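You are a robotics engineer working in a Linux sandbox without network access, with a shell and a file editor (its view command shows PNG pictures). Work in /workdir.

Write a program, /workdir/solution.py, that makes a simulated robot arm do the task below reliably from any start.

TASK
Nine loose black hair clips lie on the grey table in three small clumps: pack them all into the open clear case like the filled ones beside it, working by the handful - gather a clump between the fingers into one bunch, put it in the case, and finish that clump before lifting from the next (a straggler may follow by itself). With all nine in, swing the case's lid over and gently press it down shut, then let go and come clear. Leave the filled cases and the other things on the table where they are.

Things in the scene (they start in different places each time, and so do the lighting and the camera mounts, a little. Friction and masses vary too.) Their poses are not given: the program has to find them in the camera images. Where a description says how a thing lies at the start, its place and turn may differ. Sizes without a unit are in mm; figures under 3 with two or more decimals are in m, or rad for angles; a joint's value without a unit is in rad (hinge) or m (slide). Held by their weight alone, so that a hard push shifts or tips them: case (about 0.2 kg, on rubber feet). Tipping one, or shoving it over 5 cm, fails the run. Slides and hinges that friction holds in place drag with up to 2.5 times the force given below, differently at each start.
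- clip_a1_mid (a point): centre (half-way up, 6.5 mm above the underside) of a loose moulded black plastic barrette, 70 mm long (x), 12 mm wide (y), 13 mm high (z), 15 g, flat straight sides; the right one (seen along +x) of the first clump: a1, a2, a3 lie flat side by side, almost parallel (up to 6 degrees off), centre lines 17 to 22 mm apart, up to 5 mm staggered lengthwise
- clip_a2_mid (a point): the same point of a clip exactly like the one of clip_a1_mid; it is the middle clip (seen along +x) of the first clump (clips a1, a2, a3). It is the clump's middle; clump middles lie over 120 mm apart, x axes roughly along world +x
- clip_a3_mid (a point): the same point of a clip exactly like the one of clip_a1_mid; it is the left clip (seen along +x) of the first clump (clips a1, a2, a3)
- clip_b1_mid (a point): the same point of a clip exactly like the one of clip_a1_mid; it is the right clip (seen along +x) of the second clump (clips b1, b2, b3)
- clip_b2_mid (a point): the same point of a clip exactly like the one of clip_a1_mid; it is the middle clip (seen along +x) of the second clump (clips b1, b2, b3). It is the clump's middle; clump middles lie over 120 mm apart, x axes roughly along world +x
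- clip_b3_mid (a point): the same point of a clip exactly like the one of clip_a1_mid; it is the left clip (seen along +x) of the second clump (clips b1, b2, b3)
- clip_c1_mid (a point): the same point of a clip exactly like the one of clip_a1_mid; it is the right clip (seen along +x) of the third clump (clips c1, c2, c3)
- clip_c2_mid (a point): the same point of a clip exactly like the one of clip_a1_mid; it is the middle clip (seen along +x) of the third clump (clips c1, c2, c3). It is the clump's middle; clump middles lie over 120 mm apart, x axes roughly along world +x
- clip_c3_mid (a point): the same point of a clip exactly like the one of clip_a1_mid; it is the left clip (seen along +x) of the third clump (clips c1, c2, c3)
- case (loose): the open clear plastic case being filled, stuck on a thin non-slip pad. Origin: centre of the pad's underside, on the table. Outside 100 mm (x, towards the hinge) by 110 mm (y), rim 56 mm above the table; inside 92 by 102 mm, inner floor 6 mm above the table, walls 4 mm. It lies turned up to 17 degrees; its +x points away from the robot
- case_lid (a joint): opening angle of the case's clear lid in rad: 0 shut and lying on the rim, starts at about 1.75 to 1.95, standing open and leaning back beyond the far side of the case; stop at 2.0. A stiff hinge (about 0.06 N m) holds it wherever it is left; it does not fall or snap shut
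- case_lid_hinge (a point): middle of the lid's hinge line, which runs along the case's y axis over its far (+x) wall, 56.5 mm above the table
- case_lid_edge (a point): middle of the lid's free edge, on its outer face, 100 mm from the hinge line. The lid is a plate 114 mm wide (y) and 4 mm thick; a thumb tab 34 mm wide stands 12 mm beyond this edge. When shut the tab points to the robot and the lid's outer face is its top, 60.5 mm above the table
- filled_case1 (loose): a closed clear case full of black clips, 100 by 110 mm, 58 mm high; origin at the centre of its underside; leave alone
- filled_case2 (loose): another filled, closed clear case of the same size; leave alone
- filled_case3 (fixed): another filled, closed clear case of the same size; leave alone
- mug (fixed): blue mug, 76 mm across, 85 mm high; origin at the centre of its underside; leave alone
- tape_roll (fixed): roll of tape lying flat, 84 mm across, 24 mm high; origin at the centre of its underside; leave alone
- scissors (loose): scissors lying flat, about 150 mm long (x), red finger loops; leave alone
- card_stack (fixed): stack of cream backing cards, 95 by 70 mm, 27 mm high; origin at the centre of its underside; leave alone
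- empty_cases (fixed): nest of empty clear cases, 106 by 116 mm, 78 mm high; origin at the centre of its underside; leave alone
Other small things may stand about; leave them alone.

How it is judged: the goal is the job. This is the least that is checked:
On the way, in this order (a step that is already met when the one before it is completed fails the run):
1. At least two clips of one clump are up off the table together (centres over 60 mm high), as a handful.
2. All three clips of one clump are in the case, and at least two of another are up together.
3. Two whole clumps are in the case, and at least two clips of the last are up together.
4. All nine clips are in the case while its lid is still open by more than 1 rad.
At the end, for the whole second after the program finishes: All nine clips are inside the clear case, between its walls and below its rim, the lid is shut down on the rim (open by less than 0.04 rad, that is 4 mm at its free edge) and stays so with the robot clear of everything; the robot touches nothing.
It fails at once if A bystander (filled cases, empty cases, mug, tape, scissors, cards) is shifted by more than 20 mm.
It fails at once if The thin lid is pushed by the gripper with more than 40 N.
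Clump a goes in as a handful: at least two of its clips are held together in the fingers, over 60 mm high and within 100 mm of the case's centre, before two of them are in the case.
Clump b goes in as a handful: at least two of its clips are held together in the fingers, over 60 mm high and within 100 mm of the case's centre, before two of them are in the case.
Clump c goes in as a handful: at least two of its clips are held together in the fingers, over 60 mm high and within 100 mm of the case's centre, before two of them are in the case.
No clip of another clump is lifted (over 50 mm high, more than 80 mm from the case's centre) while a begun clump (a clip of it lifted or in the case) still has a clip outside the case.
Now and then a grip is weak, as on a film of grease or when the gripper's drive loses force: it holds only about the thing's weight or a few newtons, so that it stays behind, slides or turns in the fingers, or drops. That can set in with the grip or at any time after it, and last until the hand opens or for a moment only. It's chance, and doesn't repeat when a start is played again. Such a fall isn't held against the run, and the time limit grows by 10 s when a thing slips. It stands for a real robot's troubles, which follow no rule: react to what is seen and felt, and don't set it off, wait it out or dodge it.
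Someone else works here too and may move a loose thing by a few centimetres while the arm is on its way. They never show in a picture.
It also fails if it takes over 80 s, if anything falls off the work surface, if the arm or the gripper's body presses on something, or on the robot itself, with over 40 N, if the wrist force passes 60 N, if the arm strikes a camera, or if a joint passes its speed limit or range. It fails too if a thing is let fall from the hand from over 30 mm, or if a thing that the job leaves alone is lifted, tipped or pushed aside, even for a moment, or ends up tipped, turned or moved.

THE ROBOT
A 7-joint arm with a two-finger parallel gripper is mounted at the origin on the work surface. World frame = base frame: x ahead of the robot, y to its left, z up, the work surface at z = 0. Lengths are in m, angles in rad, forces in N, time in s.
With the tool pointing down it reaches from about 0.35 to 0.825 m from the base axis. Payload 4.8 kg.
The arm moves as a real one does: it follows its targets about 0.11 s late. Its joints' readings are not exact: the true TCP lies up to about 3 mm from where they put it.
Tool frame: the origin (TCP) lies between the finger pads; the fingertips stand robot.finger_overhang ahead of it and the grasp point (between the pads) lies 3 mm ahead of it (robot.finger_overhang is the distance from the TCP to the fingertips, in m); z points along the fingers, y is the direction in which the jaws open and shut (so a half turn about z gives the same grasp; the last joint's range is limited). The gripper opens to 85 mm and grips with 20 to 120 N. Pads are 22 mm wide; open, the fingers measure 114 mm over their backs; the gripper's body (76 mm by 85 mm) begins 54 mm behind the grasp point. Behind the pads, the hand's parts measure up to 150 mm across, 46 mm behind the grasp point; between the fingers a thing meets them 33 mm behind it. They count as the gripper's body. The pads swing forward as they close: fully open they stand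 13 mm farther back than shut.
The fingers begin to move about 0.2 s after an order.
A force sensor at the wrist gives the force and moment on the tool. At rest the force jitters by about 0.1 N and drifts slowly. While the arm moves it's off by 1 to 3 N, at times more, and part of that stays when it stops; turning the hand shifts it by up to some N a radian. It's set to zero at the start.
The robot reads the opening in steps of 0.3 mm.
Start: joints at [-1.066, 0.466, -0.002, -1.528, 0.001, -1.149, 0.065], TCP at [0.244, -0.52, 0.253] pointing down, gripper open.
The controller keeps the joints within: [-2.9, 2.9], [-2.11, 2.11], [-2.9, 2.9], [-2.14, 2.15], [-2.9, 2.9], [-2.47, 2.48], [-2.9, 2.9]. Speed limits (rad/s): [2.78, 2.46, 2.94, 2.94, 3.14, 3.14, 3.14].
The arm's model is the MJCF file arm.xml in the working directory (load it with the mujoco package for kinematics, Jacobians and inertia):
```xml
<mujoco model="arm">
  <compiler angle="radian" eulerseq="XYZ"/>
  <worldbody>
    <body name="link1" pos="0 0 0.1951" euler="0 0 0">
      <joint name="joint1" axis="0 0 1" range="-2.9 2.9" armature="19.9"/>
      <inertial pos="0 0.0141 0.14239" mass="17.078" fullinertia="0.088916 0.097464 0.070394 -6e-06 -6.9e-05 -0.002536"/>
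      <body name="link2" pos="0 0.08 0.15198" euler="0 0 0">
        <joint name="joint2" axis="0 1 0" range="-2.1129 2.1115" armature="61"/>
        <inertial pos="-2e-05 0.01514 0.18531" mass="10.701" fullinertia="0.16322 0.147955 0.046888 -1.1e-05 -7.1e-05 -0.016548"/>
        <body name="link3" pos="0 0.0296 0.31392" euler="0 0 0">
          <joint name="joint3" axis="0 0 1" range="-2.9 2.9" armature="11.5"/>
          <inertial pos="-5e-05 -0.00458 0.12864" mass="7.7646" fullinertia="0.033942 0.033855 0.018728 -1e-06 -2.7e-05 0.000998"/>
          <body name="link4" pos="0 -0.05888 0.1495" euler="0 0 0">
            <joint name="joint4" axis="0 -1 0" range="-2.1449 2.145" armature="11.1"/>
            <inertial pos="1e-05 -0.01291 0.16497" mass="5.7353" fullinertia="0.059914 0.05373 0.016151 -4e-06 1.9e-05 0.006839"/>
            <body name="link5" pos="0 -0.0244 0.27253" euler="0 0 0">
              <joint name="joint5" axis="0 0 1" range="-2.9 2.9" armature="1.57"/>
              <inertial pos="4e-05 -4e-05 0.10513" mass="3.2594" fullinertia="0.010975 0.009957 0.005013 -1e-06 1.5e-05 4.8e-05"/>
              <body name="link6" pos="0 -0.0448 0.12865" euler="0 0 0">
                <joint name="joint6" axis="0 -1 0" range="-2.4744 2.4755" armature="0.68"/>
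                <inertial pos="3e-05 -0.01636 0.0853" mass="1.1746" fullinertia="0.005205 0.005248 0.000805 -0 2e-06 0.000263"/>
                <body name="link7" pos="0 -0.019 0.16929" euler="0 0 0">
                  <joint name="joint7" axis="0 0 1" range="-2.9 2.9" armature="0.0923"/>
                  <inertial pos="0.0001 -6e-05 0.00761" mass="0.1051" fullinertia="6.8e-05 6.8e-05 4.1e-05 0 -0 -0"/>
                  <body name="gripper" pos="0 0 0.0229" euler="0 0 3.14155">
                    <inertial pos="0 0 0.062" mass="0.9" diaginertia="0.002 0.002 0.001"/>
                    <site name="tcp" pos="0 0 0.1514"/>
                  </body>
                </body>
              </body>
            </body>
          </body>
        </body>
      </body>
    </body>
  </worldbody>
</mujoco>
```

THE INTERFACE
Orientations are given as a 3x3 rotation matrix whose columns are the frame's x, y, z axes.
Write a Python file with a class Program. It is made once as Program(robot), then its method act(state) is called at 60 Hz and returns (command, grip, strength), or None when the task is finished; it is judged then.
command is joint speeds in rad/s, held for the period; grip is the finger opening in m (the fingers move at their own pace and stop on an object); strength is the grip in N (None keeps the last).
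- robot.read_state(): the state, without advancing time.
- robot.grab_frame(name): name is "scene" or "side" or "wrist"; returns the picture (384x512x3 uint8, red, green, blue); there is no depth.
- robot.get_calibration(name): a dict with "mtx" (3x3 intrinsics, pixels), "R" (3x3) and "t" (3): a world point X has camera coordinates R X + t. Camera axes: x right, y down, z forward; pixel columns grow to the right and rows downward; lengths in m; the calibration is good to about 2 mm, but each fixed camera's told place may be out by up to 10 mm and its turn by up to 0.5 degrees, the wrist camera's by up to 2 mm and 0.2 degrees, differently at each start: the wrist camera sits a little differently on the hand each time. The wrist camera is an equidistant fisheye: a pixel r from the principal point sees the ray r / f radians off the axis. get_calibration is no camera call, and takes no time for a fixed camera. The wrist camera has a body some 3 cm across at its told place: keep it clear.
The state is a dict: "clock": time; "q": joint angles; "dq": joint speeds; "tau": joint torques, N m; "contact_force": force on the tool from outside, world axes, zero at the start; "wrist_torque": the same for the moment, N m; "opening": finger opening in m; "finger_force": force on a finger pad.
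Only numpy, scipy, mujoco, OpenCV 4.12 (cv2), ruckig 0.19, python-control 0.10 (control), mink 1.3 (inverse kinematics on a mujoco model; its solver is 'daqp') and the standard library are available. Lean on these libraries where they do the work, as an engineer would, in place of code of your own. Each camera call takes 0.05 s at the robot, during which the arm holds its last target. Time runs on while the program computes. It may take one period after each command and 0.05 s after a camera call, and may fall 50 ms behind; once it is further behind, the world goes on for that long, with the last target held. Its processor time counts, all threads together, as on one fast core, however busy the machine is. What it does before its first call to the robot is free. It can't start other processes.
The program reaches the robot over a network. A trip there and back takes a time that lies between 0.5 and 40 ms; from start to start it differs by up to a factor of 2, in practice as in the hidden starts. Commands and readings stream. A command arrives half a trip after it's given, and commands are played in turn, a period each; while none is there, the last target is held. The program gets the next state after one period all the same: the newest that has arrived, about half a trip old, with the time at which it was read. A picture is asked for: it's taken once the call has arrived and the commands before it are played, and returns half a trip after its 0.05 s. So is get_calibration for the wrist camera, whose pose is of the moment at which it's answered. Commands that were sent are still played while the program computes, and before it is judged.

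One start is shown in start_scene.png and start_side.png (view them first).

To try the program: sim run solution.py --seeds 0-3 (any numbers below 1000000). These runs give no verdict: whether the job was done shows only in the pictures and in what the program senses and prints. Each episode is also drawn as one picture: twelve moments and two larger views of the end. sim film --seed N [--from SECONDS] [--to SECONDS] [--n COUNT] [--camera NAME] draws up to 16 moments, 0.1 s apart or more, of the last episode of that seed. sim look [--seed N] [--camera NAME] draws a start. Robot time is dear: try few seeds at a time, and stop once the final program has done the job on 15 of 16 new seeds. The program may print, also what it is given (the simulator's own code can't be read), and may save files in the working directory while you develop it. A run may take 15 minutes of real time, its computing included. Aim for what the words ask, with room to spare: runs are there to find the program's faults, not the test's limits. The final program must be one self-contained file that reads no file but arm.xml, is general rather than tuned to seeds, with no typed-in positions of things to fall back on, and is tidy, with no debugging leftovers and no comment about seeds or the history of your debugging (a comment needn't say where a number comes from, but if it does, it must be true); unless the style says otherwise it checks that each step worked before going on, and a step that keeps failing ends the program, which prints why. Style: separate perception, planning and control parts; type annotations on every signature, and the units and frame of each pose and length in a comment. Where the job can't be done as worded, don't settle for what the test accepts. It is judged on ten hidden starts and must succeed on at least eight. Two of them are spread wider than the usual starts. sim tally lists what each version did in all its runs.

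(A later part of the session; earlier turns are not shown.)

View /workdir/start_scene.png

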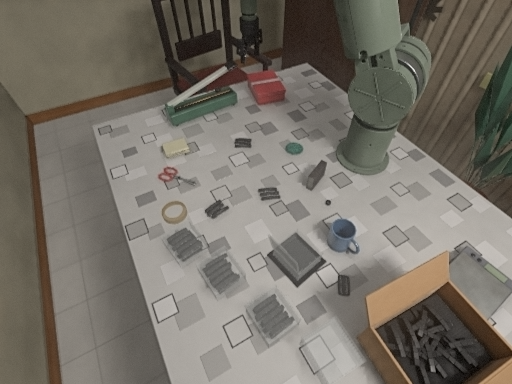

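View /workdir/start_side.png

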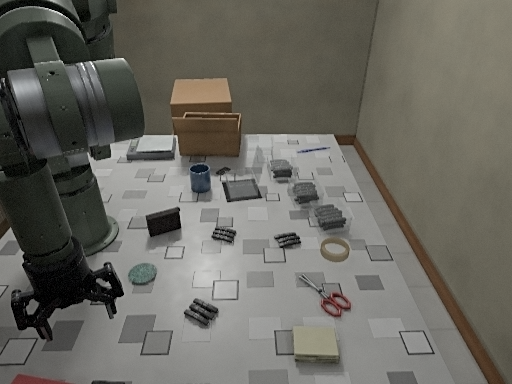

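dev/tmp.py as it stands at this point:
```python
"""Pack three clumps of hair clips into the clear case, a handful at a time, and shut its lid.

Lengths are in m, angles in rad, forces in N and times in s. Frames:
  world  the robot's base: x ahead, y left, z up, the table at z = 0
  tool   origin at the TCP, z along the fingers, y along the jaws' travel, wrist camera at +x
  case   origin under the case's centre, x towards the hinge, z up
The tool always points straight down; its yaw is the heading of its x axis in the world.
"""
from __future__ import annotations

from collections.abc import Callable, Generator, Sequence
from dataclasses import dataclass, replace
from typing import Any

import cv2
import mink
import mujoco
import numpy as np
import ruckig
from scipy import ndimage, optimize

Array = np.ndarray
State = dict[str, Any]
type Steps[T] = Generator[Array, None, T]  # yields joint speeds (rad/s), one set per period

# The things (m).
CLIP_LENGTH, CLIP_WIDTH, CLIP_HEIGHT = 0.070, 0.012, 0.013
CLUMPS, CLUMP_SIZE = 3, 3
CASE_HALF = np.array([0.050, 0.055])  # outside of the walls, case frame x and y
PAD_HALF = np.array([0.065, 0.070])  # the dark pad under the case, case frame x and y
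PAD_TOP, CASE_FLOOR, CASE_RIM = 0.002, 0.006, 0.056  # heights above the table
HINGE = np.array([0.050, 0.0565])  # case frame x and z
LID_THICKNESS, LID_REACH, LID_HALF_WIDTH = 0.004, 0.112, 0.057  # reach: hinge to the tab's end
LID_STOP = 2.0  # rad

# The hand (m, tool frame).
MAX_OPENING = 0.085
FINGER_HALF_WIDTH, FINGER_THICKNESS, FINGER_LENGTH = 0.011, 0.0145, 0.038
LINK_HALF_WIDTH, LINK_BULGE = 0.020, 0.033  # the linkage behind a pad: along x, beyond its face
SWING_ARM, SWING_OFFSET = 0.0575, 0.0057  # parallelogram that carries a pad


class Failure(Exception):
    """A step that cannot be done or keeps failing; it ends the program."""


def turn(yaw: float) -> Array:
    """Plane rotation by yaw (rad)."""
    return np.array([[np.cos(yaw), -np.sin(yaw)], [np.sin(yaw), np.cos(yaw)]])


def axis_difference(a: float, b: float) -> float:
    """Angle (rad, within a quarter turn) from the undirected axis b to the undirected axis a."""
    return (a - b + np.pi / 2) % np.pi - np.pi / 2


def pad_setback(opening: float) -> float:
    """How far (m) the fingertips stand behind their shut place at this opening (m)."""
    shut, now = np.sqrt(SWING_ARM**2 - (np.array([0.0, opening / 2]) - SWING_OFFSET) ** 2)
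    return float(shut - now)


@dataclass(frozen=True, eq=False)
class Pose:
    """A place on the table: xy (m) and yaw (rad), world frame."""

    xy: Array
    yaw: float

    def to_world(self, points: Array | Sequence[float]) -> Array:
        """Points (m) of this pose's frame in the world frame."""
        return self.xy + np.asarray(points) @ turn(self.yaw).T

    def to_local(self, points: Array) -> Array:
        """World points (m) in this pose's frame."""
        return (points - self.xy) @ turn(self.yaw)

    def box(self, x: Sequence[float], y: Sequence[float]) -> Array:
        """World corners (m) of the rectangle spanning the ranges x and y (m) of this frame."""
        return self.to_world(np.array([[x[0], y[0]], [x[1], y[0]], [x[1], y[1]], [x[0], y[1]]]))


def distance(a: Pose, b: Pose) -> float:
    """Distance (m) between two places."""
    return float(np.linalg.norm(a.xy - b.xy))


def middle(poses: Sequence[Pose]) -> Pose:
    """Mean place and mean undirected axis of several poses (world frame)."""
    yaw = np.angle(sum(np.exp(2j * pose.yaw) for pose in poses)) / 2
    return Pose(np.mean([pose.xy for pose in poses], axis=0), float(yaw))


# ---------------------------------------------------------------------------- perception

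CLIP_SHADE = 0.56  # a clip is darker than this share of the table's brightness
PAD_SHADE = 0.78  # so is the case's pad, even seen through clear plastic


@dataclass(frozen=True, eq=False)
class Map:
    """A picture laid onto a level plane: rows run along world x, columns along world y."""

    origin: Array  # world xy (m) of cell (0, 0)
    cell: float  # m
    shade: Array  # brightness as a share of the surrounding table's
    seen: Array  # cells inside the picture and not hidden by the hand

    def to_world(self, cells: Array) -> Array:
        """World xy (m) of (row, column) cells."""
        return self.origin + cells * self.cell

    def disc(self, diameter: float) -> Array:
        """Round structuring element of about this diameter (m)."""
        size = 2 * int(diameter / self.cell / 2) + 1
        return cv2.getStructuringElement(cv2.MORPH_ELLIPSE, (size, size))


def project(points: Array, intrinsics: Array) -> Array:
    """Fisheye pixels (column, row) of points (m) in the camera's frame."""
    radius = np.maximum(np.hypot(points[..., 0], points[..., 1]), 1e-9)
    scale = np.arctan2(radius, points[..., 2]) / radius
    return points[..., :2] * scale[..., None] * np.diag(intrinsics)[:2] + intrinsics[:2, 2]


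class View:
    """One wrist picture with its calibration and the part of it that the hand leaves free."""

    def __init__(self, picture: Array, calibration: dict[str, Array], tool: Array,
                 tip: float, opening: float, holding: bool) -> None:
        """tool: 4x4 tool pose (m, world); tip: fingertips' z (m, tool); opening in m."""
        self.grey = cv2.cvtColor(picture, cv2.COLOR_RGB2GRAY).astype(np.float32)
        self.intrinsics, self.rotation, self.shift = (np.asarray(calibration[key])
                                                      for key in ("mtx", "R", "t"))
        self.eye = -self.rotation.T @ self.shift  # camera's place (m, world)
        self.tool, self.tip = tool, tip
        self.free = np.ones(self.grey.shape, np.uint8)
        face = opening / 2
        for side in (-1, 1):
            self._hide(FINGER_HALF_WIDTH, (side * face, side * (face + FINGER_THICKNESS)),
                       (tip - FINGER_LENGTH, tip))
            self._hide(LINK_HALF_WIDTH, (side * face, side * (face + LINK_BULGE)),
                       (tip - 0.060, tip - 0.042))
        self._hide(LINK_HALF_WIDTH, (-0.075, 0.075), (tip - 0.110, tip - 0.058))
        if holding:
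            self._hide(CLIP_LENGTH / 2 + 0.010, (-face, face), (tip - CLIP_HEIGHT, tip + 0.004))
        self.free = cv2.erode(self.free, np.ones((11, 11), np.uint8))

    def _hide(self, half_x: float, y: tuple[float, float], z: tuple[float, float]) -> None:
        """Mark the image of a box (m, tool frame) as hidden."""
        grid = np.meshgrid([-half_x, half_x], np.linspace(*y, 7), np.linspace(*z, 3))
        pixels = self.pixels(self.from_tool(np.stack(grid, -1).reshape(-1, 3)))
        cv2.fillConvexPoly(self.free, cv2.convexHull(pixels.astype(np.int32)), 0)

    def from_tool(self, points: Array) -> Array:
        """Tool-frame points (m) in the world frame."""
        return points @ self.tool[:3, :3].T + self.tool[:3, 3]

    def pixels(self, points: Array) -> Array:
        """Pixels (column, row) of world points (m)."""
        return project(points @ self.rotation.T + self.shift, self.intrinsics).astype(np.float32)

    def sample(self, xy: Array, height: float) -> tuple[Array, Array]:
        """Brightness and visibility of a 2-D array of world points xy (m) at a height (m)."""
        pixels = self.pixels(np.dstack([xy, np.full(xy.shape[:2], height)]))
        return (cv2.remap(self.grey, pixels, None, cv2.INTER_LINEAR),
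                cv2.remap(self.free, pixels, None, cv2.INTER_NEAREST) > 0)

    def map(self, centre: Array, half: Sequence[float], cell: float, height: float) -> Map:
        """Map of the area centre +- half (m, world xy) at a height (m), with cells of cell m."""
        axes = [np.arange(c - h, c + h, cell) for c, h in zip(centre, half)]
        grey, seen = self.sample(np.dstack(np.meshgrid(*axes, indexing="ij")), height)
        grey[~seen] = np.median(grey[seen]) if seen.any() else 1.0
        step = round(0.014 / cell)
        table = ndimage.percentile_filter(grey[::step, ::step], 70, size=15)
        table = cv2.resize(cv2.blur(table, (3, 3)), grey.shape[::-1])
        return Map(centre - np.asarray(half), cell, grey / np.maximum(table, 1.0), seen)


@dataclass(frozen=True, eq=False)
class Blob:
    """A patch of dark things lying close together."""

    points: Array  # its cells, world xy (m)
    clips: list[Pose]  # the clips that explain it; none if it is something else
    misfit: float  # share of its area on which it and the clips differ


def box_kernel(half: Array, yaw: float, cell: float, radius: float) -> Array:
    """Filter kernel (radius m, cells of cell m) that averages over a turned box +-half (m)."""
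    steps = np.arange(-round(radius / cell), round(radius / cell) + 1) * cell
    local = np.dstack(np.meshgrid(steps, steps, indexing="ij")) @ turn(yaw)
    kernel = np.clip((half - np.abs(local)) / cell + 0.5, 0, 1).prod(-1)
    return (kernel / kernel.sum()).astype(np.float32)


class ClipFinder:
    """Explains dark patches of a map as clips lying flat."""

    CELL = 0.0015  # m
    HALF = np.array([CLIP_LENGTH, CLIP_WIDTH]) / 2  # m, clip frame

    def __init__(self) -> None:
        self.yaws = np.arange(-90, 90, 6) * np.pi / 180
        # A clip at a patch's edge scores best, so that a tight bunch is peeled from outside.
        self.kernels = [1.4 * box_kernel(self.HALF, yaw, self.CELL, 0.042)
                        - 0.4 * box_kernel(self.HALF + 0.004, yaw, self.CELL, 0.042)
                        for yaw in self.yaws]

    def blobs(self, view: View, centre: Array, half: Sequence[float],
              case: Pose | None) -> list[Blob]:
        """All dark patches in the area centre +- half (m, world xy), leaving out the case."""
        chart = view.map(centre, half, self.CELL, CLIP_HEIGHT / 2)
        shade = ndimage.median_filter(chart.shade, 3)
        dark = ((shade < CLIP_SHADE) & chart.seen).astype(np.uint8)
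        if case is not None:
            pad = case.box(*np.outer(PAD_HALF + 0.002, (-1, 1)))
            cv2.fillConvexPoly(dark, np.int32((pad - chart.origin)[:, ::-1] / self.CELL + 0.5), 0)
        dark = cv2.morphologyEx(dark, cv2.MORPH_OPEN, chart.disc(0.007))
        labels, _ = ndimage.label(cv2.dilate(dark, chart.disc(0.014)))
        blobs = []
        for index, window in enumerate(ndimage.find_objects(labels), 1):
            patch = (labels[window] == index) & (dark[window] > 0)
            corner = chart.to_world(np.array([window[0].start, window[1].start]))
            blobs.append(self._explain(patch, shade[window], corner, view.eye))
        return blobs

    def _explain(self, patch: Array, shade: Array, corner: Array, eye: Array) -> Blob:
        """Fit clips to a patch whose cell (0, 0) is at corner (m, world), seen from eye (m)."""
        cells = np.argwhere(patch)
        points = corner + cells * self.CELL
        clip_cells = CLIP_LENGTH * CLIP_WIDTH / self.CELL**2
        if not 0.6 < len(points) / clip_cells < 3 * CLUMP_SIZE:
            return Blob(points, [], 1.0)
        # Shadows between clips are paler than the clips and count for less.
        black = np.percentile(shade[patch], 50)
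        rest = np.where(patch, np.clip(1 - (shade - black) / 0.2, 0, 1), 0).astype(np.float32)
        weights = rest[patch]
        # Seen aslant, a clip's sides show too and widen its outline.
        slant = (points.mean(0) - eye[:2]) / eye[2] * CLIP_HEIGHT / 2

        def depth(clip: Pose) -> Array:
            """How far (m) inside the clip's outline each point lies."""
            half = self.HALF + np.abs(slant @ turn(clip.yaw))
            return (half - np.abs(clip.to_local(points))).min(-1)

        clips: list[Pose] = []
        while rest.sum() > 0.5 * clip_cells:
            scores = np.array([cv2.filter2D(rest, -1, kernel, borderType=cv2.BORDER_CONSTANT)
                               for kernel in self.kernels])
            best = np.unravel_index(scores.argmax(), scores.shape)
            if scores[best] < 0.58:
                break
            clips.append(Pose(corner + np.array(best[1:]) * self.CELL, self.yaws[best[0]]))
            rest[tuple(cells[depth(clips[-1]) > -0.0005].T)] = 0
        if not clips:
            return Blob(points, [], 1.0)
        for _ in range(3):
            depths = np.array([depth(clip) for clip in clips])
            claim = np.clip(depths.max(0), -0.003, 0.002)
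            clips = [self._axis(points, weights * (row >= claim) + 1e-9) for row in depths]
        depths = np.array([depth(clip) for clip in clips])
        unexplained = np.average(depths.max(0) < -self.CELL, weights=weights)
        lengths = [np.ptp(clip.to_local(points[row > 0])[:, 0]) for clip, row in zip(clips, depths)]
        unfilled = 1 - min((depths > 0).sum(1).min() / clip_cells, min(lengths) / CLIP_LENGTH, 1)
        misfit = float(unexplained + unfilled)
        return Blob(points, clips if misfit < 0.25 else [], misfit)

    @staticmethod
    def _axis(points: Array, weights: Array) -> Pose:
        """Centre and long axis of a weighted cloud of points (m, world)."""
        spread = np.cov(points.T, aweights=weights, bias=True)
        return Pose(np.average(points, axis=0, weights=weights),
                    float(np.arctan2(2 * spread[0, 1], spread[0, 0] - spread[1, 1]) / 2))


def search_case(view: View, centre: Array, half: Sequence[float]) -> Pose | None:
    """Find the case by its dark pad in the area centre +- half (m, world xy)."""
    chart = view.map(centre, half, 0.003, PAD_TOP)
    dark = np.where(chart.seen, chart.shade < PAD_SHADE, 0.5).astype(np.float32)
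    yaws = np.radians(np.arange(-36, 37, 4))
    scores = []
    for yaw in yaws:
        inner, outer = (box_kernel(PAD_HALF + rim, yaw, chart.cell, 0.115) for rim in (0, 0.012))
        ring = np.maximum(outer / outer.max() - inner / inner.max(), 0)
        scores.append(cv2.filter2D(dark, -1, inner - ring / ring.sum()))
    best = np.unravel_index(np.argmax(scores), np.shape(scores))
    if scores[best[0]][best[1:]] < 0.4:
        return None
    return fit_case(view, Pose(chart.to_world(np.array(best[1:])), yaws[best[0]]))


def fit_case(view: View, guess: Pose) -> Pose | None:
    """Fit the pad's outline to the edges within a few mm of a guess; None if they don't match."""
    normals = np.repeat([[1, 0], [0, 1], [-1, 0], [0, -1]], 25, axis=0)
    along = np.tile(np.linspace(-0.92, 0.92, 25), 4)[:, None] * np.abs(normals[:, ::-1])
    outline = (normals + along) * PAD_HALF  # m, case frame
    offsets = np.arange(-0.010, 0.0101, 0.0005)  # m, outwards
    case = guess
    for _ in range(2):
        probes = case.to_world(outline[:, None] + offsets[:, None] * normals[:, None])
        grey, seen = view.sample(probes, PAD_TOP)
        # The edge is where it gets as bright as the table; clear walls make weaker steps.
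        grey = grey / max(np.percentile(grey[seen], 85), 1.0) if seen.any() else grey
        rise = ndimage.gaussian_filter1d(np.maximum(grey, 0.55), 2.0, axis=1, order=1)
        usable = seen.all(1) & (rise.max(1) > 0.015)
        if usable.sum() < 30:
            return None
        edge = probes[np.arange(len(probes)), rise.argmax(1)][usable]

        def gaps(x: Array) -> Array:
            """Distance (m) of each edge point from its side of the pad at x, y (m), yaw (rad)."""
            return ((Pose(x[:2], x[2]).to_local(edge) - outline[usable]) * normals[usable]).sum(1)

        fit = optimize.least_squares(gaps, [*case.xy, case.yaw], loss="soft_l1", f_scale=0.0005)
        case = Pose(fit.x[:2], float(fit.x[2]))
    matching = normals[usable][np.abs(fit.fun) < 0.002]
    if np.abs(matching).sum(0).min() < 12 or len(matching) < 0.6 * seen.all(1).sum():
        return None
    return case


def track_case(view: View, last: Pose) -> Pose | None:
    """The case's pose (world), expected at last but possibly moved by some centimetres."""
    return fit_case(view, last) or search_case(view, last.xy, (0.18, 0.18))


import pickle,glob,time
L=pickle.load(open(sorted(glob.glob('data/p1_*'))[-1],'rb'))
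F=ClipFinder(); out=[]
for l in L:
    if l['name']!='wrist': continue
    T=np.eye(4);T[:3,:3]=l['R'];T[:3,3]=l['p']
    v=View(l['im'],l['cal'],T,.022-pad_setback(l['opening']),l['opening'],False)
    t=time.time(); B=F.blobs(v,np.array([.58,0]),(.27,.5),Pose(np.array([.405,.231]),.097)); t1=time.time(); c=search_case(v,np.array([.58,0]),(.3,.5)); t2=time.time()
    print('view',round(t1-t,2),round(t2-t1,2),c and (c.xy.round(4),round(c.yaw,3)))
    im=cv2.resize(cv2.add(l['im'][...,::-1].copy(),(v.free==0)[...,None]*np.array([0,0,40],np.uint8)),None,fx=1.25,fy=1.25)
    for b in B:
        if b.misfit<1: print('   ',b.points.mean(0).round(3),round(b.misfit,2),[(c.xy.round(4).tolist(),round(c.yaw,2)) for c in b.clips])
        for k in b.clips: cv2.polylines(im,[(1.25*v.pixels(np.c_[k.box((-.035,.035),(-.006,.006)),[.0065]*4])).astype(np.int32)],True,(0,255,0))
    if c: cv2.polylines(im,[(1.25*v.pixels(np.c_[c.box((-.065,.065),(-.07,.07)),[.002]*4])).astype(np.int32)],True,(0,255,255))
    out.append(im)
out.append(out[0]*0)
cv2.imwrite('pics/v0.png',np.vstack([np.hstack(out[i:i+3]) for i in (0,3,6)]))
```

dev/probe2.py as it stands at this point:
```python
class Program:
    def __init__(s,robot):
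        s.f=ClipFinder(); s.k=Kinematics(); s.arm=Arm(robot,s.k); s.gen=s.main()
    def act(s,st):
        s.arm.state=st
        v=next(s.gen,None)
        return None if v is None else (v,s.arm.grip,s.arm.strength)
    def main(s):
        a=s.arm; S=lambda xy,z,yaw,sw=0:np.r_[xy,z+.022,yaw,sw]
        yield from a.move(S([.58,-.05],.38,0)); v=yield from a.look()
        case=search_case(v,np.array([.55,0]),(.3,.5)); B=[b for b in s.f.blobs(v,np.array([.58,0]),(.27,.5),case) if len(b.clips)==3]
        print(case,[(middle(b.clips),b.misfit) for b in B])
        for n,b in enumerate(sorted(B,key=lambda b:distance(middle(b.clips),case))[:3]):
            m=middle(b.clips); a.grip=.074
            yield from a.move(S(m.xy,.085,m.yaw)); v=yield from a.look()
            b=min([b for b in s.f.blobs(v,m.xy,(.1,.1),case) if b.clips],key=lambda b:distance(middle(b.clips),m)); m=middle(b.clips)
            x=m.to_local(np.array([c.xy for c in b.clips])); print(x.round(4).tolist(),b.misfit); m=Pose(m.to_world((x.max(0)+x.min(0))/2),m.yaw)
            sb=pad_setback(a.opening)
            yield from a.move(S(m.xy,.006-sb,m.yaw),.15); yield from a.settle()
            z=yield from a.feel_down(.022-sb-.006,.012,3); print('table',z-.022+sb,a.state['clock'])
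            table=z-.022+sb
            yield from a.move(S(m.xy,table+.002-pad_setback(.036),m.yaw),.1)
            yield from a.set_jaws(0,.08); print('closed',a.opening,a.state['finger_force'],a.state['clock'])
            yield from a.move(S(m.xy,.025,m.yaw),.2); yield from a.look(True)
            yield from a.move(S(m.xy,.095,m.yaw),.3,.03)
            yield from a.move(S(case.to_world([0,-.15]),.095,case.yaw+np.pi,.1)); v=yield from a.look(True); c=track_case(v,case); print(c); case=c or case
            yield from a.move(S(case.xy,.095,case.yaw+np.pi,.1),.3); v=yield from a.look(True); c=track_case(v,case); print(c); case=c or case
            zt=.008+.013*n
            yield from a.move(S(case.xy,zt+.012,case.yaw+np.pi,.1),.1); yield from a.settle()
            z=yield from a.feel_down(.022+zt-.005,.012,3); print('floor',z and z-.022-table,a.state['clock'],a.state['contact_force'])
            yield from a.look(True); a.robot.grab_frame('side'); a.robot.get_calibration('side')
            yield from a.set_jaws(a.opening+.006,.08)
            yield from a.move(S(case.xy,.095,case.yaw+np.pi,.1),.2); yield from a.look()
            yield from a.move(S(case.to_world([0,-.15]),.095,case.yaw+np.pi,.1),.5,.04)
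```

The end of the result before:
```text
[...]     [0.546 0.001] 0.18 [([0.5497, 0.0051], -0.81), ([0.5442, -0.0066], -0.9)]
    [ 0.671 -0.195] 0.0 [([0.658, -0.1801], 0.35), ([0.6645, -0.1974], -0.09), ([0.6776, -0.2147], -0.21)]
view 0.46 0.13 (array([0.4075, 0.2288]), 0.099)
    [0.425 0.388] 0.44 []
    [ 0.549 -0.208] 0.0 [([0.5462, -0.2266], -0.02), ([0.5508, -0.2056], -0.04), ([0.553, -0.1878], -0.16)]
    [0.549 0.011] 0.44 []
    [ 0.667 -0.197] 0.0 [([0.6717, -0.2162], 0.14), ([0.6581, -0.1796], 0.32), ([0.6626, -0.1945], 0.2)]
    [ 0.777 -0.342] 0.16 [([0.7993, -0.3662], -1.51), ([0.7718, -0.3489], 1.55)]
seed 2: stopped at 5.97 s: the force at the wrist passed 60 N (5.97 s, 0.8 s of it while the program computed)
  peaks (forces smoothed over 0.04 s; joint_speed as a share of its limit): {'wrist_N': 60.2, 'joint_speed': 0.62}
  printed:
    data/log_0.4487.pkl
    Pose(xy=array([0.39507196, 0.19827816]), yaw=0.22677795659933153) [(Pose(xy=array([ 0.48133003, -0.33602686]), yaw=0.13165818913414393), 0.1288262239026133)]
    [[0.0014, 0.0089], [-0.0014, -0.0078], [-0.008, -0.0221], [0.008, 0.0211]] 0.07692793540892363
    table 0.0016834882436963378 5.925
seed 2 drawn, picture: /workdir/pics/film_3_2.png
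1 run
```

```bash
cd /workdir && cat > dev/log.py <<'E'


import pickle as _pk
_Base = Program
class _Rec:
    def __init__(s, r, o): s._r=r; s._o=o; s.finger_overhang=r.finger_overhang; s.im=None
    def read_state(s): return s._r.read_state()
    def grab_frame(s,n):
        s.im=s._r.grab_frame(n); return s.im
    def get_calibration(s,n):
        c=s._r.get_calibration(n)
        s._o.put(('shot',dict(name=n,im=s.im,cal=c,st=s._o.last)))
        return c
class Program(_Base):
    def __init__(s, robot):
        path='data/log_%.4f.pkl'%robot.get_calibration('scene')['t'][0]; print(path)
        s.file=open(path,'wb'); s.last=None
        super().__init__(_Rec(robot,s))
    def put(s,x): _pk.dump(x,s.file); s.file.flush()
    def act(s, st):
        s.last=st
        out=super().act(st)
        s.put(('tick',(st,s.arm.target.copy(),s.arm.stance,s.arm.grip)))
        return out
E
cat > dev/rd.py <<'E'
import pickle,sys,glob,os,time
np.set_printoptions(precision=4,suppress=True,linewidth=170)
KIN=Kinematics()
def load(key=None):
    f=open(f'data/log_{key}.pkl' if key else max(glob.glob('data/log_*'),key=os.path.getmtime),'rb'); S=[];T=[]
    try:
        while True:
            k,x=pickle.load(f); (S if k=='shot' else T).append(x)
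    except Exception: pass
    return S,T
def mkview(l,holding=None):
    o=l['st']['opening']
    return View(l['im'],l['cal'],KIN.tool(l['st']['q']),.022-pad_setback(o),o,l['st']['finger_force']>2 and o>.005 if holding is None else holding)
def sheet(ims,n,path='pics/v0.png'):
    ims=list(ims)
    while len(ims)%n: ims.append(ims[0]*0)
    cv2.imwrite(path,np.vstack([np.hstack(ims[i:i+n]) for i in range(0,len(ims),n)]))
def trace(T,t0,t1,step=1):
    for st,q,x,g in T[::step]:
        if t0<=st['clock']<=t1:
            p=KIN.tool(st['q'])[:3,3]
            print('%.3f'%st['clock'],'cmd',(x[:3]*1e3).round(1),'err',((p-x[:3])*1e3).round(1),'F',st['contact_force'].round(1),'o %.1f g %.1f ff %.1f dq %.3f'%(st['opening']*1e3,g*1e3,st['finger_force'],abs(st['dq']).max()))
E
cat > dev/an.sh <<'E'
#!/bin/bash
# usage: an.sh <<< 'python code'
cd /workdir; (cat dev/p_head.py dev/p_perc.py; [ -f dev/p_plan.py ] && cat dev/p_plan.py; cat dev/p_ctrl.py dev/rd.py -) > dev/tmp.py; OMP_NUM_THREADS=1 python dev/tmp.py
E
chmod +x dev/an.sh
python - <<'E'
s=open('dev/probe2.py').read()
s=s.replace(".022-sb-.006,.012,3)",".022-sb-.006,.003,3)").replace("table=z-.022+sb","table=z-.022+sb; yield from a.wait(.5); return")
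open('dev/probe3.py','w').write(s)
E
cat dev/p_head.py dev/p_perc.py dev/p_ctrl.py dev/probe3.py dev/log.py > dev/run.py; sim run dev/run.py --seeds 2
dev/an.sh <<'E'
S,T=load()
trace(T,1.0,9,3)
sheet([cv2.resize(l['im'][...,::-1],None,fx=1.9,fy=1.9) for l in S],2)
E
```

View /workdir/pics/v0.png

```text
seed 2: ran (8.61 s, 0.75 s of it while the program computed)
  peaks (forces smoothed over 0.04 s; joint_speed as a share of its limit): {'wrist_N': 11.11, 'joint_speed': 0.62}
  printed:
    data/log_0.4487.pkl
    Pose(xy=array([0.39507196, 0.19827816]), yaw=0.22677795659933153) [(Pose(xy=array([ 0.48133003, -0.33602686]), yaw=0.13165818913414393), 0.1288262239026133)]
    [[0.0013, 0.0089], [-0.0013, -0.0079], [-0.0081, -0.0222], [0.0081, 0.0212]] 0.07702222384734056
    table 0.0017378717883908407 6.8083
seed 2 drawn, picture: /workdir/pics/film_4_2.png
1 run
1.000 cmd [ 524.8 -127.2  377.5] err [-47.5 -59.2 -14.7] F [0.6 1.5 2.7] o 84.9 g 85.0 ff 0.0 dq 1.133
1.050 cmd [ 540.4 -105.4  384.4] err [-45.4 -56.3 -12.9] F [ 0.1 -1.   0.9] o 84.9 g 85.0 ff 0.0 dq 1.084
1.100 cmd [553.5 -87.1 390.2] err [-41.  -50.3 -10.4] F [0.9 0.  1.7] o 84.9 g 85.0 ff 0.0 dq 1.008
1.150 cmd [563.9 -72.5 394.9] err [-34.8 -41.9  -7.7] F [ 0.1 -0.3  3.7] o 84.9 g 85.0 ff 0.0 dq 0.922
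1.200 cmd [571.7 -61.7 398.3] err [-27.3 -32.3  -5.4] F [-1.3  0.7  0.4] o 84.9 g 85.0 ff 0.0 dq 0.870
1.250 cmd [576.7 -54.6 400.5] err [-19.5 -22.5  -3.7] F [ 0.7  0.6 -0.7] o 84.9 g 85.0 ff 0.0 dq 0.748
1.300 cmd [579.2 -51.1 401.7] err [-11.9 -13.   -2.6] F [ 1.6 -0.8 -0.2] o 84.9 g 85.0 ff 0.0 dq 0.584
1.350 cmd [580.  -50.1 402. ] err [-5.5 -5.1 -2.2] F [-0.5  1.3 -1.5] o 84.9 g 85.0 ff 0.0 dq 0.394
1.400 cmd [580. -50. 402.] err [-1.4 -0.1 -2.4] F [ 2.1  0.5 -1.4] o 84.9 g 85.0 ff 0.0 dq 0.208
1.450 cmd [580. -50. 402.] err [ 0.   1.5 -2.8] F [ 0.9  1.2 -0.9] o 84.9 g 85.0 ff 0.0 dq 0.063
1.500 cmd [580. -50. 402.] err [-0.4  1.5 -2.7] F [ 0.1 -0.1 -0.6] o 84.9 g 85.0 ff 0.0 dq 0.033
1.550 cmd [580. -50. 402.] err [-0.8  1.4 -2.2] F [ 0.2  0.5 -0.5] o 84.9 g 85.0 ff 0.0 dq 0.027
1.600 cmd [580. -50. 402.] err [-1.2  1.2 -1.3] F [ 0.1  0.7 -0.3] o 84.9 g 85.0 ff 0.0 dq 0.034
1.650 cmd [580. -50. 402.] err [-1.5  0.8 -0.4] F [-0.2  0.2 -0.1] o 84.9 g 74.0 ff 0.0 dq 0.028
2.425 cmd [579.8 -50.6 401.4] err [0.3 0.7 2.2] F [-0.1  0.7  0.3] o 84.9 g 74.0 ff 0.0 dq 0.017
2.475 cmd [578.9 -53.1 398.8] err [1.2 3.2 4.3] F [-0.3  0.2 -0.3] o 84.9 g 74.0 ff 0.0 dq 0.013
2.525 cmd [577.  -58.8 392.9] err [3.2 8.7 9.9] F [-0.   0.6 -0.2] o 84.9 g 74.0 ff 0.0 dq 0.059
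2.575 cmd [573.7 -68.2 383.2] err [ 6.5 16.6 19.4] F [-1.   1.5  2. ] o 84.9 g 74.0 ff 0.0 dq 0.157
2.625 cmd [569.2 -81.3 369.8] err [12.5 25.7 30. ] F [0.6 1.2 2. ] o 79.4 g 74.0 ff 0.0 dq 0.390
2.675 cmd [563.5 -97.9 352.6] err [18.2 35.2 39.5] F [-0.4  2.4  0.7] o 74.3 g 74.0 ff 0.0 dq 0.535
2.725 cmd [ 556.5 -118.2  331.7] err [22.4 44.6 48.1] F [ 2.2  4.  -0.7] o 74.0 g 74.0 ff 0.0 dq 0.731
2.775 cmd [ 548.6 -141.   308.1] err [25.5 52.8 55.6] F [ 0.7  5.  -1.4] o 74.0 g 74.0 ff 0.0 dq 0.892
2.825 cmd [ 540.3 -165.1  283.3] err [27.3 58.4 61.9] F [-3.1  1.5 -2.3] o 74.0 g 74.0 ff 0.0 dq 1.025
2.875 cmd [ 531.9 -189.4  258.3] err [27.7 60.8 66.6] F [-1.2  2.5 -0. ] o 74.0 g 74.0 ff 0.0 dq 1.113
2.925 cmd [ 523.6 -213.6  233.2] err [27.2 61.  70. ] F [-1.2  3.6 -0.1] o 74.0 g 74.0 ff 0.0 dq 1.134
2.975 cmd [ 515.2 -237.8  208.3] err [26.4 60.3 72.1] F [ 0.4 -0.7  1.3] o 74.0 g 74.0 ff 0.0 dq 1.119
3.025 cmd [ 507.1 -261.2  184.2] err [25.6 58.5 72.5] F [ 0.2 -0.4  0.6] o 74.0 g 74.0 ff 0.0 dq 1.118
3.075 cmd [ 499.8 -282.4  162.3] err [24.3 54.7 69.7] F [-0.7  0.6 -0.5] o 74.0 g 74.0 ff 0.0 dq 1.102
3.125 cmd [ 493.7 -300.2  144. ] err [21.9 48.1 63. ] F [ 0.2 -0.7  0.1] o 74.0 g 74.0 ff 0.0 dq 1.040
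3.175 cmd [ 488.8 -314.3  129.4] err [18.2 39.6 52.8] F [ 0.5 -2.3 -0.1] o 74.0 g 74.0 ff 0.0 dq 0.920
3.225 cmd [ 485.2 -324.8  118.6] err [13.5 30.5 40.5] F [ 0.4 -3.2 -1.8] o 74.0 g 74.0 ff 0.0 dq 0.772
3.275 cmd [ 482.9 -331.6  111.6] err [ 8.5 21.3 27.1] F [-0.4 -0.8 -3.7] o 74.0 g 74.0 ff 0.0 dq 0.645
3.325 cmd [ 481.7 -335.   108.1] err [ 3.2 13.  13.6] F [ 0.3 -2.9 -1.9] o 74.0 g 74.0 ff 0.0 dq 0.517
3.375 cmd [ 481.4 -336.   107.1] err [-1.9  6.4  1.7] F [-1.8 -1.8 -0.1] o 74.0 g 74.0 ff 0.0 dq 0.359
3.425 cmd [ 481.3 -336.   107. ] err [-5.1  2.3 -6.2] F [-1.7 -0.9 -1.8] o 74.0 g 74.0 ff 0.0 dq 0.184
3.475 cmd [ 481.3 -336.   107. ] err [-5.6  0.7 -9. ] F [-1.3 -0.1 -1.8] o 74.0 g 74.0 ff 0.0 dq 0.067
3.525 cmd [ 481.3 -336.   107. ] err [-4.5 -0.1 -7.9] F [-0.   0.3 -0.3] o 74.0 g 74.0 ff 0.0 dq 0.075
3.575 cmd [ 481.3 -336.   107. ] err [-2.9 -0.9 -4.8] F [0.5 0.7 0.2] o 74.0 g 74.0 ff 0.0 dq 0.126
3.625 cmd [ 481.3 -336.   107. ] err [-0.9 -1.4 -0.8] F [-0.5 -1.  -0. ] o 74.0 g 74.0 ff 0.0 dq 0.138
3.675 cmd [ 481.3 -336.   107. ] err [ 1.  -1.7  3. ] F [-0.6 -1.2  0.9] o 74.0 g 74.0 ff 0.0 dq 0.117
3.725 cmd [ 481.3 -336.   107. ] err [ 2.5 -1.8  5.8] F [-0.5 -0.3  0.8] o 74.0 g 74.0 ff 0.0 dq 0.076
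3.775 cmd [ 481.3 -336.   107. ] err [ 3.4 -1.8  7.5] F [-0.7  1.   0.7] o 74.0 g 74.0 ff 0.0 dq 0.035
3.958 cmd [ 481.4 -336.1  106.8] err [ 3.9 -1.7  8.3] F [-0.2  0.5  0.2] o 74.0 g 74.0 ff 0.0 dq 0.001
4.008 cmd [ 481.6 -336.1  105. ] err [ 3.8 -1.6 10. ] F [0.  0.6 0.1] o 74.0 g 74.0 ff 0.0 dq 0.004
4.058 cmd [ 481.7 -336.2  101. ] err [ 3.9 -1.7 14.1] F [ 0.3  0.5 -0.3] o 74.0 g 74.0 ff 0.0 dq 0.027
4.108 cmd [ 481.9 -336.2   95.8] err [ 4.5 -2.1 18.9] F [-0.5  0.3  0.7] o 74.0 g 74.0 ff 0.0 dq 0.222
4.158 cmd [ 482.  -336.3   90.6] err [ 5.6 -2.8 22.4] F [-2.   0.8  1.3] o 74.0 g 74.0 ff 0.0 dq 0.389
4.208 cmd [ 482.1 -336.3   85.4] err [ 6.5 -3.4 24.1] F [-0.3  1.   1.1] o 74.0 g 74.0 ff 0.0 dq 0.660
4.258 cmd [ 482.3 -336.4   80.1] err [ 6.5 -3.4 24. ] F [2.3 0.5 0.7] o 74.0 g 74.0 ff 0.0 dq 0.938
4.308 cmd [ 482.4 -336.4   74.9] err [ 6.  -3.1 22.9] F [0.6 0.3 0.4] o 74.0 g 74.0 ff 0.0 dq 1.232
4.358 cmd [ 482.6 -336.5   69.6] err [ 5.3 -2.7 21.6] F [-2.2 -0.2 -0.9] o 74.0 g 74.0 ff 0.0 dq 1.512
4.408 cmd [ 482.7 -336.6   64.4] err [ 4.8 -2.4 20.4] F [-2.6 -0.  -0.8] o 74.0 g 74.0 ff 0.0 dq 1.737
4.458 cmd [ 482.8 -336.6   59.2] err [ 4.4 -2.3 19.6] F [-1.   1.8  0.4] o 74.0 g 74.0 ff 0.0 dq 1.878
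4.508 cmd [ 483.  -336.7   53.9] err [ 4.3 -2.2 19.2] F [-2.7  1.1  2.2] o 74.0 g 74.0 ff 0.0 dq 1.942
4.558 cmd [ 483.1 -336.7   48.7] err [ 4.4 -2.3 19.1] F [ 1.3  0.9 -1.2] o 74.0 g 74.0 ff 0.0 dq 1.962
4.608 cmd [ 483.3 -336.8   43.4] err [ 4.5 -2.4 19.2] F [ 0.7 -2.   1.9] o 74.0 g 74.0 ff 0.0 dq 1.913
4.658 cmd [ 483.4 -336.8   38.2] err [ 4.6 -2.5 19.4] F [0.1 0.2 1.7] o 74.0 g 74.0 ff 0.0 dq 1.779
4.708 cmd [ 483.5 -336.9   33. ] err [ 4.7 -2.6 19.6] F [ 0.3 -1.8  2.1] o 74.0 g 74.0 ff 0.0 dq 1.562
4.758 cmd [ 483.7 -336.9   27.7] err [ 4.8 -2.7 19.7] F [1.1 0.5 0.8] o 74.0 g 74.0 ff 0.0 dq 1.298
4.808 cmd [ 483.8 -337.    22.9] err [ 4.9 -2.7 19.4] F [ 1.5  1.4 -0.6] o 74.0 g 74.0 ff 0.0 dq 1.012
4.858 cmd [ 484.  -337.    19.9] err [ 4.9 -2.8 17.2] F [ 1.1 -0.1 -1.1] o 74.0 g 74.0 ff 0.0 dq 0.719
4.908 cmd [ 484.1 -337.1   19.1] err [ 4.8 -2.7 12.9] F [-0.  -1.1 -0.9] o 74.0 g 74.0 ff 0.0 dq 0.444
4.958 cmd [ 484.1 -337.1   19. ] err [ 4.3 -2.4  8.4] F [-0.8 -0.5 -1.1] o 74.0 g 74.0 ff 0.0 dq 0.236
5.008 cmd [ 484.1 -337.1   19. ] err [ 3.5 -2.   5. ] F [ 0.  -0.7 -1.8] o 74.0 g 74.0 ff 0.0 dq 0.106
5.058 cmd [ 484.1 -337.1   19. ] err [ 2.9 -1.6  3. ] F [-0.3 -0.3 -0.9] o 74.0 g 74.0 ff 0.0 dq 0.046
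5.108 cmd [ 484.1 -337.1   19. ] err [ 2.6 -1.4  2.2] F [ 0.3 -0.8 -0.7] o 74.0 g 74.0 ff 0.0 dq 0.022
5.158 cmd [ 484.1 -337.1   19. ] err [ 2.5 -1.1  2.1] F [ 0.  -0.5  0.1] o 74.0 g 74.0 ff 0.0 dq 0.017
5.208 cmd [ 484.1 -337.1   18.8] err [ 2.2 -0.7  2.1] F [ 0.1 -0.5 -0.3] o 74.0 g 74.0 ff 0.0 dq 0.016
5.258 cmd [ 484.1 -337.1   18.7] err [ 1.9 -0.3  2.1] F [ 0.2 -0.1  0.4] o 74.0 g 74.0 ff 0.0 dq 0.011
5.308 cmd [ 484.1 -337.1   18.5] err [ 1.8 -0.2  2.1] F [-0.1  0.1 -0.2] o 74.0 g 74.0 ff 0.0 dq 0.005
5.358 cmd [ 484.1 -337.1   18.4] err [ 1.8 -0.2  2.2] F [-0.1 -0.1  0.1] o 74.0 g 74.0 ff 0.0 dq 0.006
5.408 cmd [ 484.1 -337.1   18.2] err [ 1.9 -0.2  2.4] F [-0.2  0.1  0.2] o 74.0 g 74.0 ff 0.0 dq 0.006
5.458 cmd [ 484.1 -337.1   18.1] err [ 2.  -0.3  2.5] F [-0.1 -0.1  0.2] o 74.0 g 74.0 ff 0.0 dq 0.004
5.508 cmd [ 484.1 -337.1   17.9] err [ 2.  -0.3  2.7] F [-0.4 -0.1  0.2] o 74.0 g 74.0 ff 0.0 dq 0.005
5.558 cmd [ 484.1 -337.1   17.8] err [ 2.1 -0.4  2.8] F [-0.3  0.1  0.4] o 74.0 g 74.0 ff 0.0 dq 0.006
5.608 cmd [ 484.1 -337.1   17.6] err [ 2.1 -0.4  2.8] F [-0.1  0.2  0.3] o 74.0 g 74.0 ff 0.0 dq 0.008
5.658 cmd [ 484.1 -337.1   17.5] err [ 1.8 -0.5  2.6] F [-0.2 -0.1 -0.1] o 74.0 g 74.0 ff 0.0 dq 0.015
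5.708 cmd [ 484.1 -337.1   17.3] err [ 1.5 -0.6  2.3] F [ 0.6 -0.3  0.4] o 74.0 g 74.0 ff 0.0 dq 0.020
5.758 cmd [ 484.1 -337.1   17.2] err [ 1.2 -0.6  1.9] F [ 0.3 -0.6  0.5] o 74.0 g 74.0 ff 0.0 dq 0.018
5.808 cmd [ 484.1 -337.1   17. ] err [ 1.  -0.6  1.5] F [ 0.1 -0.1 -0.1] o 74.0 g 74.0 ff 0.0 dq 0.020
5.858 cmd [ 484.1 -337.1   16.9] err [ 0.8 -0.5  1.2] F [-0.2 -0.7  0.4] o 74.0 g 74.0 ff 0.0 dq 0.014
5.908 cmd [ 484.1 -337.1   16.7] err [ 0.7 -0.4  1. ] F [ 0.1 -0.5  0.4] o 74.0 g 74.0 ff 0.0 dq 0.012
5.958 cmd [ 484.1 -337.1   16.6] err [ 0.7 -0.4  0.9] F [-0.3  0.1  0.1] o 74.0 g 74.0 ff 0.0 dq 0.007
6.008 cmd [ 484.1 -337.1   16.4] err [ 0.7 -0.4  0.8] F [-0.1 -0.   0.2] o 74.0 g 74.0 ff 0.0 dq 0.005
6.058 cmd [ 484.1 -337.1   16.3] err [ 0.7 -0.4  0.9] F [-0.2 -0.1  0.4] o 74.0 g 74.0 ff 0.0 dq 0.005
6.108 cmd [ 484.1 -337.1   16.1] err [ 0.8 -0.4  1. ] F [-0.   0.1  0.2] o 74.0 g 74.0 ff 0.0 dq 0.005
6.158 cmd [ 484.1 -337.1   16. ] err [ 0.8 -0.5  1.1] F [0.  0.2 0.2] o 74.0 g 74.0 ff 0.0 dq 0.005
6.208 cmd [ 484.1 -337.1   15.8] err [ 0.9 -0.5  1.2] F [0.  0.1 0.2] o 74.0 g 74.0 ff 0.0 dq 0.006
6.258 cmd [ 484.1 -337.1   15.7] err [ 0.9 -0.5  1.2] F [ 0.2 -0.3  0.3] o 74.0 g 74.0 ff 0.0 dq 0.006
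6.308 cmd [ 484.1 -337.1   15.5] err [ 0.9 -0.5  1.3] F [0.2 0.  0. ] o 74.0 g 74.0 ff 0.0 dq 0.006
6.358 cmd [ 484.1 -337.1   15.4] err [ 0.9 -0.5  1.2] F [0. 0. 0.] o 74.0 g 74.0 ff 0.0 dq 0.006
6.408 cmd [ 484.1 -337.1   15.2] err [ 0.9 -0.5  1.2] F [ 0.1 -0.2 -0. ] o 74.0 g 74.0 ff 0.0 dq 0.006
6.458 cmd [ 484.1 -337.1   15.1] err [ 0.7 -0.4  1.1] F [0.2 0.1 0.2] o 74.0 g 74.0 ff 0.0 dq 0.012
6.508 cmd [ 484.1 -337.1   14.9] err [ 0.3 -0.1  0.9] F [-0.1 -0.3  0.1] o 74.0 g 74.0 ff 0.0 dq 0.013
6.558 cmd [ 484.1 -337.1   14.8] err [0.1 0.  0.7] F [ 0.2 -0.3 -0.2] o 74.0 g 74.0 ff 0.0 dq 0.006
6.608 cmd [ 484.1 -337.1   14.6] err [0.  0.  0.7] F [-0.1 -0.4 -0.2] o 74.0 g 74.0 ff 0.0 dq 0.005
6.658 cmd [ 484.1 -337.1   14.5] err [0.  0.  0.7] F [-0.2 -0.3 -0. ] o 74.0 g 74.0 ff 0.0 dq 0.007
6.708 cmd [ 484.1 -337.1   14.3] err [0.  0.  0.7] F [ 0.3 -0.1 -0.2] o 74.0 g 74.0 ff 0.0 dq 0.005
6.758 cmd [ 484.1 -337.1   14.2] err [0.1 0.  0.7] F [ 0.3 -0.1 -0.1] o 74.0 g 74.0 ff 0.0 dq 0.006
6.808 cmd [ 484.1 -337.1   14.8] err [0.1 0.  0. ] F [-0.1  0.3  4.6] o 74.0 g 74.0 ff 2.2 dq 0.004
6.858 cmd [ 484.1 -337.1   14.8] err [ 0.  0. -0.] F [-0.2  0.5 11.3] o 74.0 g 74.0 ff 5.6 dq 0.001
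6.908 cmd [ 484.1 -337.1   14.8] err [ 0.  0. -0.] F [-0.3  0.5 11.2] o 74.0 g 74.0 ff 5.5 dq 0.002
6.958 cmd [ 484.1 -337.1   14.8] err [ 0.  0. -0.] F [-0.2  0.6 11.1] o 74.0 g 74.0 ff 5.5 dq 0.002
7.008 cmd [ 484.1 -337.1   14.8] err [ 0.  0. -0.] F [-0.3  0.5 11.2] o 74.0 g 74.0 ff 5.5 dq 0.002
7.058 cmd [ 484.1 -337.1   14.8] err [ 0.  0. -0.] F [-0.2  0.5 11. ] o 74.0 g 74.0 ff 5.5 dq 0.001
7.108 cmd [ 484.1 -337.1   14.8] err [ 0.  0. -0.] F [-0.3  0.5 11.2] o 74.0 g 74.0 ff 5.5 dq 0.001
7.158 cmd [ 484.1 -337.1   14.8] err [ 0.  0. -0.] F [-0.4  0.5 11.1] o 74.0 g 74.0 ff 5.5 dq 0.002
7.208 cmd [ 484.1 -337.1   14.8] err [ 0.  0. -0.] F [-0.3  0.5 11.2] o 74.0 g 74.0 ff 5.5 dq 0.002
7.258 cmd [ 484.1 -337.1   14.8] err [ 0.  0. -0.] F [-0.3  0.5 11.1] o 74.0 g 74.0 ff 5.5 dq 0.001
7.308 cmd [ 484.1 -337.1   14.8] err [ 0.  0. -0.] F [-0.3  0.5 11.1] o 74.0 g 74.0 ff 5.5 dq 0.001
```

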